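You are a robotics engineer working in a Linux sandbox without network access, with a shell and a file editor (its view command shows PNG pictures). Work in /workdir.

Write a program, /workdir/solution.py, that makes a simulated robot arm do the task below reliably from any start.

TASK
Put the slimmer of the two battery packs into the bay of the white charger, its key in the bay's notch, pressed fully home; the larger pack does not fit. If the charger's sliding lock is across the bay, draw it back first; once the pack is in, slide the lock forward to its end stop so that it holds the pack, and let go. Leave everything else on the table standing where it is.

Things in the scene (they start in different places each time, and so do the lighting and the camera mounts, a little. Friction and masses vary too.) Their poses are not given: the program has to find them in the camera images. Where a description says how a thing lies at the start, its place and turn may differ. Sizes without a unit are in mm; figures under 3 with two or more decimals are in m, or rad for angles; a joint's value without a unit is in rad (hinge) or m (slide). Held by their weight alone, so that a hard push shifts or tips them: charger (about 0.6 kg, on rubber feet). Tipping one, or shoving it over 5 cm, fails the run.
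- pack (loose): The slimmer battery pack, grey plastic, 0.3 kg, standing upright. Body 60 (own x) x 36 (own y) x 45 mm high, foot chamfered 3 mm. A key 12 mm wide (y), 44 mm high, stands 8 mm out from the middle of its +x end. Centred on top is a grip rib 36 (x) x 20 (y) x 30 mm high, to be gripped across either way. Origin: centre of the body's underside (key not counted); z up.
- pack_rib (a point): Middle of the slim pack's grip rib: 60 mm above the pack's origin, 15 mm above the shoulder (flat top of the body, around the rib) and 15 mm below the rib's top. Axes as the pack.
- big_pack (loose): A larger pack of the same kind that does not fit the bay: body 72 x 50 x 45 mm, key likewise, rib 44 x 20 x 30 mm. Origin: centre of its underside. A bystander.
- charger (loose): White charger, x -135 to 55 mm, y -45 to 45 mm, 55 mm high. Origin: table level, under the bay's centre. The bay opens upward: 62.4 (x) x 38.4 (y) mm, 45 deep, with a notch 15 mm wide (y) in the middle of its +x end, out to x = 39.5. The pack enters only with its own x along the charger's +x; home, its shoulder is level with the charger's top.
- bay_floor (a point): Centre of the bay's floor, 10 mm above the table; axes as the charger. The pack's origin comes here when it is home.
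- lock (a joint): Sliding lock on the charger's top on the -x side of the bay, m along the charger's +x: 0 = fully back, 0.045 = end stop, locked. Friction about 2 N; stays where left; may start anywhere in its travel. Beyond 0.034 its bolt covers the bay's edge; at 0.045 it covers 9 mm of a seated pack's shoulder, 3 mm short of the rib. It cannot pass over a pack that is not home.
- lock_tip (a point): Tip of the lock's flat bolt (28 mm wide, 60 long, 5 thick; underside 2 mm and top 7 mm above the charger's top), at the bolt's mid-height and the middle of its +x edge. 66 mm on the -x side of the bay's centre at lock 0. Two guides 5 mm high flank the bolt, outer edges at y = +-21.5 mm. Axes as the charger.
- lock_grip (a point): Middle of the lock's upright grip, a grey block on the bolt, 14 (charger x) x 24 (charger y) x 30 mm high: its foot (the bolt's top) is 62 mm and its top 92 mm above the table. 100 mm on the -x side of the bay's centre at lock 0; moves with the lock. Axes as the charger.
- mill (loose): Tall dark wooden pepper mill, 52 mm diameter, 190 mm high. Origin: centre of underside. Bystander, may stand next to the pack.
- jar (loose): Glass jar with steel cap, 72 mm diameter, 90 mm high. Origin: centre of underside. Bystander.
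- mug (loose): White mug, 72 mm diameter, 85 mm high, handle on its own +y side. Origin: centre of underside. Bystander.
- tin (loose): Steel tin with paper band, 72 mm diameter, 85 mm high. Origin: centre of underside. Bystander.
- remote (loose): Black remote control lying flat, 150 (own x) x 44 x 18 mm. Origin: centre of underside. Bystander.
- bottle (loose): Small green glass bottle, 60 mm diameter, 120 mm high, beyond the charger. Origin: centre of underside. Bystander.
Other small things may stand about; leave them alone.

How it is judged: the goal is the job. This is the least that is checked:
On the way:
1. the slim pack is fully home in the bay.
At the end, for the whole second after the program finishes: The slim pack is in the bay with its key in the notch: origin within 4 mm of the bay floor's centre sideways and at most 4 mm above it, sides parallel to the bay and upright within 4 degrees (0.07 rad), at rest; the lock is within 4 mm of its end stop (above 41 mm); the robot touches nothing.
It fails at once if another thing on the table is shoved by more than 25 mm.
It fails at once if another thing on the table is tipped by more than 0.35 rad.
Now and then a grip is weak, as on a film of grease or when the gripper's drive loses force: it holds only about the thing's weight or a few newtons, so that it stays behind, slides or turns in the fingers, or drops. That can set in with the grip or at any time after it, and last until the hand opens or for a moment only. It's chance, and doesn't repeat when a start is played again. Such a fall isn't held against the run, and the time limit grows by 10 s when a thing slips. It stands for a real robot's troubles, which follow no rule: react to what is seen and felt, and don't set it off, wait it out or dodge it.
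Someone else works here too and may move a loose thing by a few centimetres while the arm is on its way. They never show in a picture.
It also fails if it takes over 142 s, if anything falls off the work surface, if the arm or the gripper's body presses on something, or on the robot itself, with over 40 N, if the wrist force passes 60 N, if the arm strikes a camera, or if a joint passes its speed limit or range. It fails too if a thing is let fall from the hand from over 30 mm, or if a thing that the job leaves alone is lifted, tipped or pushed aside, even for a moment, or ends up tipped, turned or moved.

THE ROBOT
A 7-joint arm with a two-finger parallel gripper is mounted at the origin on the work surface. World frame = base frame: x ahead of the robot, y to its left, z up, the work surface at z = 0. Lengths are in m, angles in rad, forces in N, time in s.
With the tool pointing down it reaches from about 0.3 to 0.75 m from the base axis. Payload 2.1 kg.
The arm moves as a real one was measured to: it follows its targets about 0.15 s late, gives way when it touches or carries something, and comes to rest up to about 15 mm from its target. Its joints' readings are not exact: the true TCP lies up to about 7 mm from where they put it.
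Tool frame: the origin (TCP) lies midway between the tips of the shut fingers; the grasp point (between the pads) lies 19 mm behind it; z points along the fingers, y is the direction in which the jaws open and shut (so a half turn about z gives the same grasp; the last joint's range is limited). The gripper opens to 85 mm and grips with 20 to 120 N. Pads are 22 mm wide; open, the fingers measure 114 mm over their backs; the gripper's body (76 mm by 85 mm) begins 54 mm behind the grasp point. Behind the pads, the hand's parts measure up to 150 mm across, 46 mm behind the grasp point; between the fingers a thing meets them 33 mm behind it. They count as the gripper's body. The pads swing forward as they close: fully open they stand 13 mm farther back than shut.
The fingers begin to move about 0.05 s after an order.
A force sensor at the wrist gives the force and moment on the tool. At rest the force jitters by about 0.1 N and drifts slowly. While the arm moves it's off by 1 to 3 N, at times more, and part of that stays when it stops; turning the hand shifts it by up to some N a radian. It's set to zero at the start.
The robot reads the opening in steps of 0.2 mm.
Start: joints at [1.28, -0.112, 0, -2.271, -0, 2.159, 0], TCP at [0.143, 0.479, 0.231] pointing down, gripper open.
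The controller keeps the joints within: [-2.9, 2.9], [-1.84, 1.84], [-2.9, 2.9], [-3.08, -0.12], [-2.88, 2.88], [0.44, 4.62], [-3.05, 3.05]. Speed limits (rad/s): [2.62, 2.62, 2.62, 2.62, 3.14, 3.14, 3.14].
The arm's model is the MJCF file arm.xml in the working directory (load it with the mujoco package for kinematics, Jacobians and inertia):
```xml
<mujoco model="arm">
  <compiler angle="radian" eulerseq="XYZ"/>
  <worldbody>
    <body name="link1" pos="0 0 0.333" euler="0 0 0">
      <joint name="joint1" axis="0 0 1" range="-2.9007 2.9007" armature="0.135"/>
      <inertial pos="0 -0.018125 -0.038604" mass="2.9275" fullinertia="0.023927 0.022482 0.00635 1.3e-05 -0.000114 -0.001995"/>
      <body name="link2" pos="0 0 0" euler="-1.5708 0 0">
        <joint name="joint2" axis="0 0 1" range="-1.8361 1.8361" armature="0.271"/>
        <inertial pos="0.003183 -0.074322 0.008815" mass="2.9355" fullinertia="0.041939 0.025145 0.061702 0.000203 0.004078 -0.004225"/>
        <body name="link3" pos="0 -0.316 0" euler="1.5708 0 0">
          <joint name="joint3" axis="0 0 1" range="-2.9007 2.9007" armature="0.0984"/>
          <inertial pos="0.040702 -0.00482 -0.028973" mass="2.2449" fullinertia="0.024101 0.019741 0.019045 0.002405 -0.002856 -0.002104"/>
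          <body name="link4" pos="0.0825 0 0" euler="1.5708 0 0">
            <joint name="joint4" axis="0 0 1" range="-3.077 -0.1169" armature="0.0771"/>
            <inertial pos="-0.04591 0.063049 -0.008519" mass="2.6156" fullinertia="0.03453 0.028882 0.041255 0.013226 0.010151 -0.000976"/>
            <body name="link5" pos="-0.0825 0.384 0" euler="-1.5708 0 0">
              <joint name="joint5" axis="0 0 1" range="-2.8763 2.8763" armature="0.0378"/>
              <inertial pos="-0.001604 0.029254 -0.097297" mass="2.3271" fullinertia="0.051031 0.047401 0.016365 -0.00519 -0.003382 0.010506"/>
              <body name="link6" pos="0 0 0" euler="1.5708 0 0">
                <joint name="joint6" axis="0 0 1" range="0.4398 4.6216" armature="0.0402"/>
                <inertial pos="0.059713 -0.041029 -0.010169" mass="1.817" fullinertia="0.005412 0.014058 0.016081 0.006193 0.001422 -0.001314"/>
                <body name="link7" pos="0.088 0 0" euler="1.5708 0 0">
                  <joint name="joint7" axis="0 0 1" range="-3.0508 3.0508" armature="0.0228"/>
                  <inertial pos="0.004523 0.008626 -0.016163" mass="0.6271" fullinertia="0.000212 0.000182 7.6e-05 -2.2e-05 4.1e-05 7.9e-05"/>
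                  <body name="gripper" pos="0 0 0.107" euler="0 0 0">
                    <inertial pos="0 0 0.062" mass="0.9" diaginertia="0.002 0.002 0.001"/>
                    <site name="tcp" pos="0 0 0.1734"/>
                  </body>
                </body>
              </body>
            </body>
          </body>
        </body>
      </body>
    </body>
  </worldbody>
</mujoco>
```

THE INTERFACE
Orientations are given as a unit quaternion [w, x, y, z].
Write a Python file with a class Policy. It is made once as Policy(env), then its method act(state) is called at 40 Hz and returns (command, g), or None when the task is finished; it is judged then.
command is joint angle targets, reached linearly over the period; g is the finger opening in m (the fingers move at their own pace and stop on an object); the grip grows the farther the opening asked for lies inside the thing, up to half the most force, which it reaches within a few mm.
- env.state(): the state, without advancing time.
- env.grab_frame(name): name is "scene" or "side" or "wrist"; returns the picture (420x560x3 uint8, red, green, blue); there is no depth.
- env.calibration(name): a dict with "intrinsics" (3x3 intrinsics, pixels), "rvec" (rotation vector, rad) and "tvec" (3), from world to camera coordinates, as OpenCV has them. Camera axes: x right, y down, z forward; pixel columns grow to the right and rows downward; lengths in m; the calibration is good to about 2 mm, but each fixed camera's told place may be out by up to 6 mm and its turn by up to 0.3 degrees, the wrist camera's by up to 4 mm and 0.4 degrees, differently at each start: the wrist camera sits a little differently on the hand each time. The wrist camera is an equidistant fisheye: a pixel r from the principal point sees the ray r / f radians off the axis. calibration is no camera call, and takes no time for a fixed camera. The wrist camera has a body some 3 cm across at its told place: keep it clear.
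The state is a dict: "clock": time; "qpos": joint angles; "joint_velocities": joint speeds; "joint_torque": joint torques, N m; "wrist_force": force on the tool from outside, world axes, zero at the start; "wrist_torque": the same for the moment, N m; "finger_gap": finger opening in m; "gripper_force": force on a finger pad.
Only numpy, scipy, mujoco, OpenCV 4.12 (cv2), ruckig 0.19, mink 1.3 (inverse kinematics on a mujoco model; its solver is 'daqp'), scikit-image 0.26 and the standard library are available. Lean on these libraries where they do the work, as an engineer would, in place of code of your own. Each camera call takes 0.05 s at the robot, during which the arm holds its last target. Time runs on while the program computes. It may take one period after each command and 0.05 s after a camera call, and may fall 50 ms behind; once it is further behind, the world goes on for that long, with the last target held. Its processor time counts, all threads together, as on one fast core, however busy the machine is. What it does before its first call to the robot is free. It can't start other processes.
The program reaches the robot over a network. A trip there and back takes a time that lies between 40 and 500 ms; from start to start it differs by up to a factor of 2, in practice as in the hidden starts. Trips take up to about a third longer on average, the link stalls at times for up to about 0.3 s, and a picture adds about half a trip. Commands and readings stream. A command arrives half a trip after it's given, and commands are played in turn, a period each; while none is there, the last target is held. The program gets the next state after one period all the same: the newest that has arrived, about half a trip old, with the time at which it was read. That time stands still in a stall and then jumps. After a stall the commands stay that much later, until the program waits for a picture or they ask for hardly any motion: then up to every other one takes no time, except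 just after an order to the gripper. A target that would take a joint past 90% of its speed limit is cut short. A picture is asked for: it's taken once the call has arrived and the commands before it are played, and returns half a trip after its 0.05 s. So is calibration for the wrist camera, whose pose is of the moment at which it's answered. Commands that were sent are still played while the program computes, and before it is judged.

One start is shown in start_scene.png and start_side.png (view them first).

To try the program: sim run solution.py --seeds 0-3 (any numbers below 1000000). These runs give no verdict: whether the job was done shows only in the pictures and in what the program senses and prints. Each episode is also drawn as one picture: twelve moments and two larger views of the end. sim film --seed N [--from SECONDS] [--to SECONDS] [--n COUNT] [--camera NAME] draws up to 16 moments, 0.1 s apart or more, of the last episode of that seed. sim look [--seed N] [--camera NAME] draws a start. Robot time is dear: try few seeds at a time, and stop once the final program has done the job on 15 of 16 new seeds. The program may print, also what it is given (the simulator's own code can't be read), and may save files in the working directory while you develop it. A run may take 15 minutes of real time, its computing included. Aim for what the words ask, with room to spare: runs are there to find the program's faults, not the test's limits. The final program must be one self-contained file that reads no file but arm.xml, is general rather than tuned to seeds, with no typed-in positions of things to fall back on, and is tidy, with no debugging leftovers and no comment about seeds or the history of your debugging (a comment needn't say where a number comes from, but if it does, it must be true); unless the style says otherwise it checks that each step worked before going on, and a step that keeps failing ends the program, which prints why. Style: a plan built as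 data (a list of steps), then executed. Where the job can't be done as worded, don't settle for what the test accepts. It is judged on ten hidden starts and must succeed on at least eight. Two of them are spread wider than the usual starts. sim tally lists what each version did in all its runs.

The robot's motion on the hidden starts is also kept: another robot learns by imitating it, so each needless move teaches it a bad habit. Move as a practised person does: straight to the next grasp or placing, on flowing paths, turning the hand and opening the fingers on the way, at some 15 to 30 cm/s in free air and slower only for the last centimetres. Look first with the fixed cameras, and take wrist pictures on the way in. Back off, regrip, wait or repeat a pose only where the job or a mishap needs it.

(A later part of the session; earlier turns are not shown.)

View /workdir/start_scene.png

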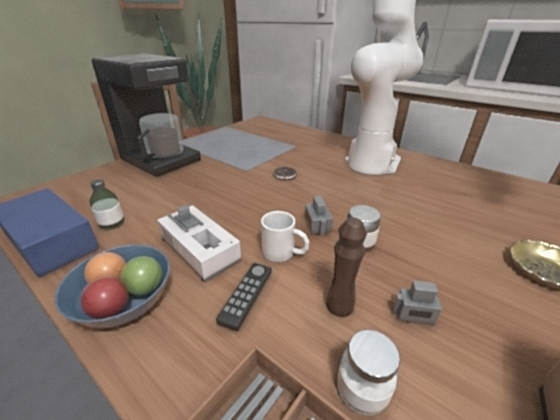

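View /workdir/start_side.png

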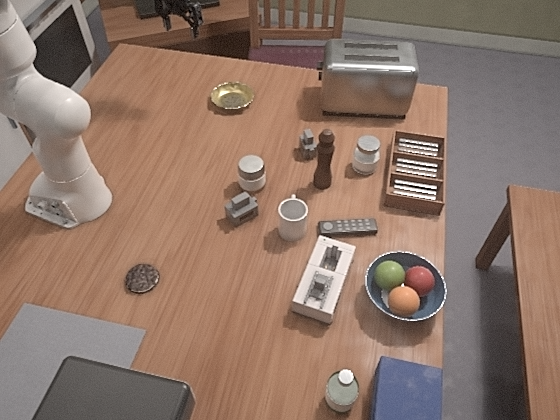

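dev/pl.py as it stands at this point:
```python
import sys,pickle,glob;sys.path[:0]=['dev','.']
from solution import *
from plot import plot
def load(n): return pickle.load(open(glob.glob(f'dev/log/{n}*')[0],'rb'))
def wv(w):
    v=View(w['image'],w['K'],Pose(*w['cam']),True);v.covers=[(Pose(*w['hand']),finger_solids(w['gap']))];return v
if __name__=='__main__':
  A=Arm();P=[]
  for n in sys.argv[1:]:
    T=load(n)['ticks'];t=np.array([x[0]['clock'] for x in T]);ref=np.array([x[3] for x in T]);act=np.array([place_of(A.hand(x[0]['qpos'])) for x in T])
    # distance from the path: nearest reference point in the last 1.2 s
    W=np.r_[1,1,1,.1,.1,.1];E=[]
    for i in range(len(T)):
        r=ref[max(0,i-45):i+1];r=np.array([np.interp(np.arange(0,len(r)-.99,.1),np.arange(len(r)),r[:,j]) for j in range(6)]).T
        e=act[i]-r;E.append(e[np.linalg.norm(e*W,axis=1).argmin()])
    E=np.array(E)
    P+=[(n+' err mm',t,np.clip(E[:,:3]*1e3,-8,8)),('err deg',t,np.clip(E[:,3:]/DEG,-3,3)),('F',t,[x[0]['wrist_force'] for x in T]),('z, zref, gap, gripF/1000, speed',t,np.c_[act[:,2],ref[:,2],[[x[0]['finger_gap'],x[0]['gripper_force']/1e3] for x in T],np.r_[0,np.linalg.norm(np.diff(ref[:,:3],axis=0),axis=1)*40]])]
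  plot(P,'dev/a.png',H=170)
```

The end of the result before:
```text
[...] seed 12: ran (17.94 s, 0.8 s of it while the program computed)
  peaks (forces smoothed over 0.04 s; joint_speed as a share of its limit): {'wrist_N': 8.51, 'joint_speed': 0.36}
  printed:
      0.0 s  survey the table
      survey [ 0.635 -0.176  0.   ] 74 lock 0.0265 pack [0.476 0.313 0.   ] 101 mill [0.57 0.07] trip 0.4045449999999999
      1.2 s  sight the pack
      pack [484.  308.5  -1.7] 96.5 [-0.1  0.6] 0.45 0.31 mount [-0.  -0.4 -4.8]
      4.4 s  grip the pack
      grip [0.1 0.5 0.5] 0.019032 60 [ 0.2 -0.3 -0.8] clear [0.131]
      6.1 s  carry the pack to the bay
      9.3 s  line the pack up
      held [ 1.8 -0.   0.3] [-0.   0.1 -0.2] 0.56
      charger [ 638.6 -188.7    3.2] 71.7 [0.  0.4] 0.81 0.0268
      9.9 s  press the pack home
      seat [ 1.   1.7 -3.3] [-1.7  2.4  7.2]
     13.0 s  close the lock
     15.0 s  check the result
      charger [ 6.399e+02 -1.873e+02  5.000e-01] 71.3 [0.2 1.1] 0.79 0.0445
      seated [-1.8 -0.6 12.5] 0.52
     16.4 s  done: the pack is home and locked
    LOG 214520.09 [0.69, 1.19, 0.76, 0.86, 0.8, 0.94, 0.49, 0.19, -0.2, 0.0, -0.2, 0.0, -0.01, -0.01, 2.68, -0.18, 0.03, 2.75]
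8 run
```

```bash
cd /workdir; cat > dev/cal.py <<'E'
from pl import *
from scipy.optimize import least_squares
np.set_printoptions(precision=2,suppress=True,linewidth=150)
A=Arm();OBS=[]
names=[f.split('/')[-1][:-4] for f in sorted(glob.glob('dev/log/*')) if float(f.split('/')[-1][:-4])>214200]
for si,n in enumerate(names):
  L=load(n);V=[View(im,np.c_[f*np.eye(2),c],Pose(R,p)) for im,f,c,R,p in L['fixed'][0]]
  ch=find_charger(V)[0].pose;pk=find_packs(V,ch)[0].pose;ts=np.array([t[0]['clock'] for t in L['ticks']])
  for w in L['wrist']:
    v=wv(w);h=Pose(*w['hand']);q=L['ticks'][np.abs(ts-w['t']).argmin()][0]['qpos']
    for _ in range(4): q=A.solve(place_of(h),q)
    if np.linalg.norm(h.p[:2]-w['charger'][1][:2])<.11:
        if w['carrying']: v.covers.append((locate_held(v,h,Pose(*w['held'])).pose,PACK.solids))
        sh=charger_shape(w['lock'],3);f=locate(v,sh,Pose(*w['charger']),fan(8,4),.02);g=v.fit(sh,f.pose,f.pose,spread(20,5))
        OBS.append((si,'c',q,h.inv()@g.pose@Pose.upright(0,0,.055),ch@Pose.upright(0,0,.055),w['carrying']))
    else:
        f=locate(v,PACK,Pose(*w['pack']),fan(175,10),.05);f=best([f,locate(v,PACK,f.pose,[math.pi],.01)]);g=v.fit(PACK,f.pose,f.pose,spread(20,5))
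        OBS.append((si,'p',q,h.inv()@g.pose@Pose.upright(0,0,.045),pk@Pose.upright(0,0,.045),False))
def res(x,show=False):
    r=[x[:7]/1.0,x[7:10]/2,x[10:12]/.3];per={}
    for si,k,q,rel,fx,car in OBS:
        p=A.hand(q+x[:7]*DEG)@Pose(rot([x[10]*DEG,x[11]*DEG,0]),np.zeros(3))@rel;d=(p.p-fx.p)*1e3;t=p.R[:2,2]/DEG;dy=wrap(2*(p.yaw-fx.yaw))/2/DEG
        if show: print(si,k,car,d,t,round(dy,1))
        if k=='c':
            r+=[t/(1.0 if car else .5),[(d[2]-x[9])/3]];
            if not car: per.setdefault(si,[]).append(d)
            if len(per.get(si,[]))==1 and not car: r+=[(d[:2]-x[7:9])/3,[dy/1.]]
            elif not car: r+=[(d-per[si][0])/1.]
        else: r+=[t/1.5,[(d[2]-x[9])/3],(d[:2]-x[7:9])/4]
    return np.concatenate(r)
r=least_squares(res,np.zeros(12),loss='cauchy',f_scale=1.5);print(r.x,np.sqrt(np.diag(np.linalg.inv(r.jac.T@r.jac))),r.cost,.5*np.sum(2.25*np.log1p(res(np.zeros(12))**2/2.25)));res(r.x,True)
for q in [OBS[0][2],OBS[1][2]]: a,b=A.hand(q),A.hand(q+r.x[:7]*DEG);print((b.p-a.p)*1e3,Rotation.from_matrix(b.R@a.R.T).as_rotvec(degrees=True))
E
python dev/cal.py
```

```text
[ 0.16  0.31  0.21  0.28  0.86 -0.49 -1.98  1.11  0.41 -0.85 -0.07  0.25] [0.43 0.28 0.42 0.36 0.21 0.31 0.4  1.51 1.57 1.82 0.12 0.13] 56.54012606323665 104.34719737053251
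0 p False [-3.21  1.92 -1.59] [-0.35  0.91] 3.6
0 c True [-1.95  1.93 -0.05] [-0.18  0.11] -0.2
0 c False [-3.34  1.46 -1.22] [-0.02 -0.02] -0.8
1 p False [-14.59  22.9    0.04] [ 1.  -0.8] 1.7
1 c True [-2.16 -2.19  4.84] [-0.38 -2.36] 0.9
1 c False [-2.74 -0.34  0.4 ] [-0.04  0.33] 0.5
2 c False [-3.8  -7.02 -2.2 ] [ 0.21 -0.05] 0.5
2 c False [-3.66 -7.37 -2.01] [ 0.5  -0.74] 0.5
2 p False [12.26 -8.86 -8.36] [1.83 1.57] -3.2
2 c True [-4.64 -6.4  -0.31] [-0.77 -0.46] 0.5
2 c False [-4.67 -6.31 -1.99] [ 0.29 -0.02] -0.1
3 c False [ 8.98  5.01 -0.57] [0.04 0.29] 0.2
3 c False [ 8.51  4.82 -0.35] [ 0.09 -0.47] 0.5
3 p False [ 5.45  5.7  -4.34] [ 0.55 -2.15] 3.4
3 c True [ 9.71  5.32 -0.03] [-0.41  0.44] 0.3
3 c False [ 9.41  5.85 -0.79] [-0.22  0.47] 0.2
4 p False [ 1.72  1.88 -6.08] [0.19 1.27] 2.2
4 c True [2.32 4.43 0.49] [-0.58  0.04] -0.5
4 c False [ 1.96  5.76 -0.48] [-0.13  0.09] -0.7
5 p False [-2.72  1.45 -5.08] [-0.98 -0.38] -6.1
5 c True [-1.44 -3.18 -0.63] [-0.43 -0.13] 1.0
5 c False [-2.38 -2.14 -0.96] [-0.06 -0.1 ] 0.8
6 p False [ 8.63 18.34 -3.48] [-0.81  0.01] 0.2
6 c True [ 2.02  3.23 -0.11] [ 0.43 -0.12] 0.4
6 c False [-0.64  4.04 -0.79] [-0.13 -0.1 ] -0.1
7 p False [ 1.92 -0.52 -1.46] [0.48 0.99] 2.4
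7 c True [ 5.15 -1.41  0.3 ] [0.78 0.15] 0.3
7 c False [ 4.21 -0.91 -0.05] [0.24 0.19] 0.0
8 p False [-14.5  -12.86  -5.64] [0.65 1.29] -0.0
8 c True [ 2.97 -1.36  0.69] [ 0.56 -0.02] -0.1
8 c False [ 1.4  -1.24  0.2 ] [ 0.14 -0.31] -0.5
9 p False [ 0.38  0.76 -0.62] [-0.43 -0.71] 2.4
9 c True [2.86 2.04 0.31] [-0.16  0.36] 1.1
9 c False [ 3.06  3.3  -0.69] [0.16 0.28] 0.9
10 p False [ 3.04 -6.71 -0.26] [-1.41 -0.11] 1.0
10 c True [ 3.69 -6.33  0.33] [-0.62  0.15] 0.0
10 c False [ 4.17 -4.76 -0.88] [-0.5   0.18] -0.8
11 p False [ 2.82  1.79 -3.99] [0.06 0.28] -2.7
11 c True [ 4.71 -2.37  0.49] [-0.2 -0.2] -0.5
11 c False [ 4.99 -0.5  -0.67] [0.13 0.23] -0.9
[-0.51  5.03 -1.46] [0.62 0.45 1.69]
[ 0.95  6.27 -1.73] [0.84 0.26 1.8 ]
```

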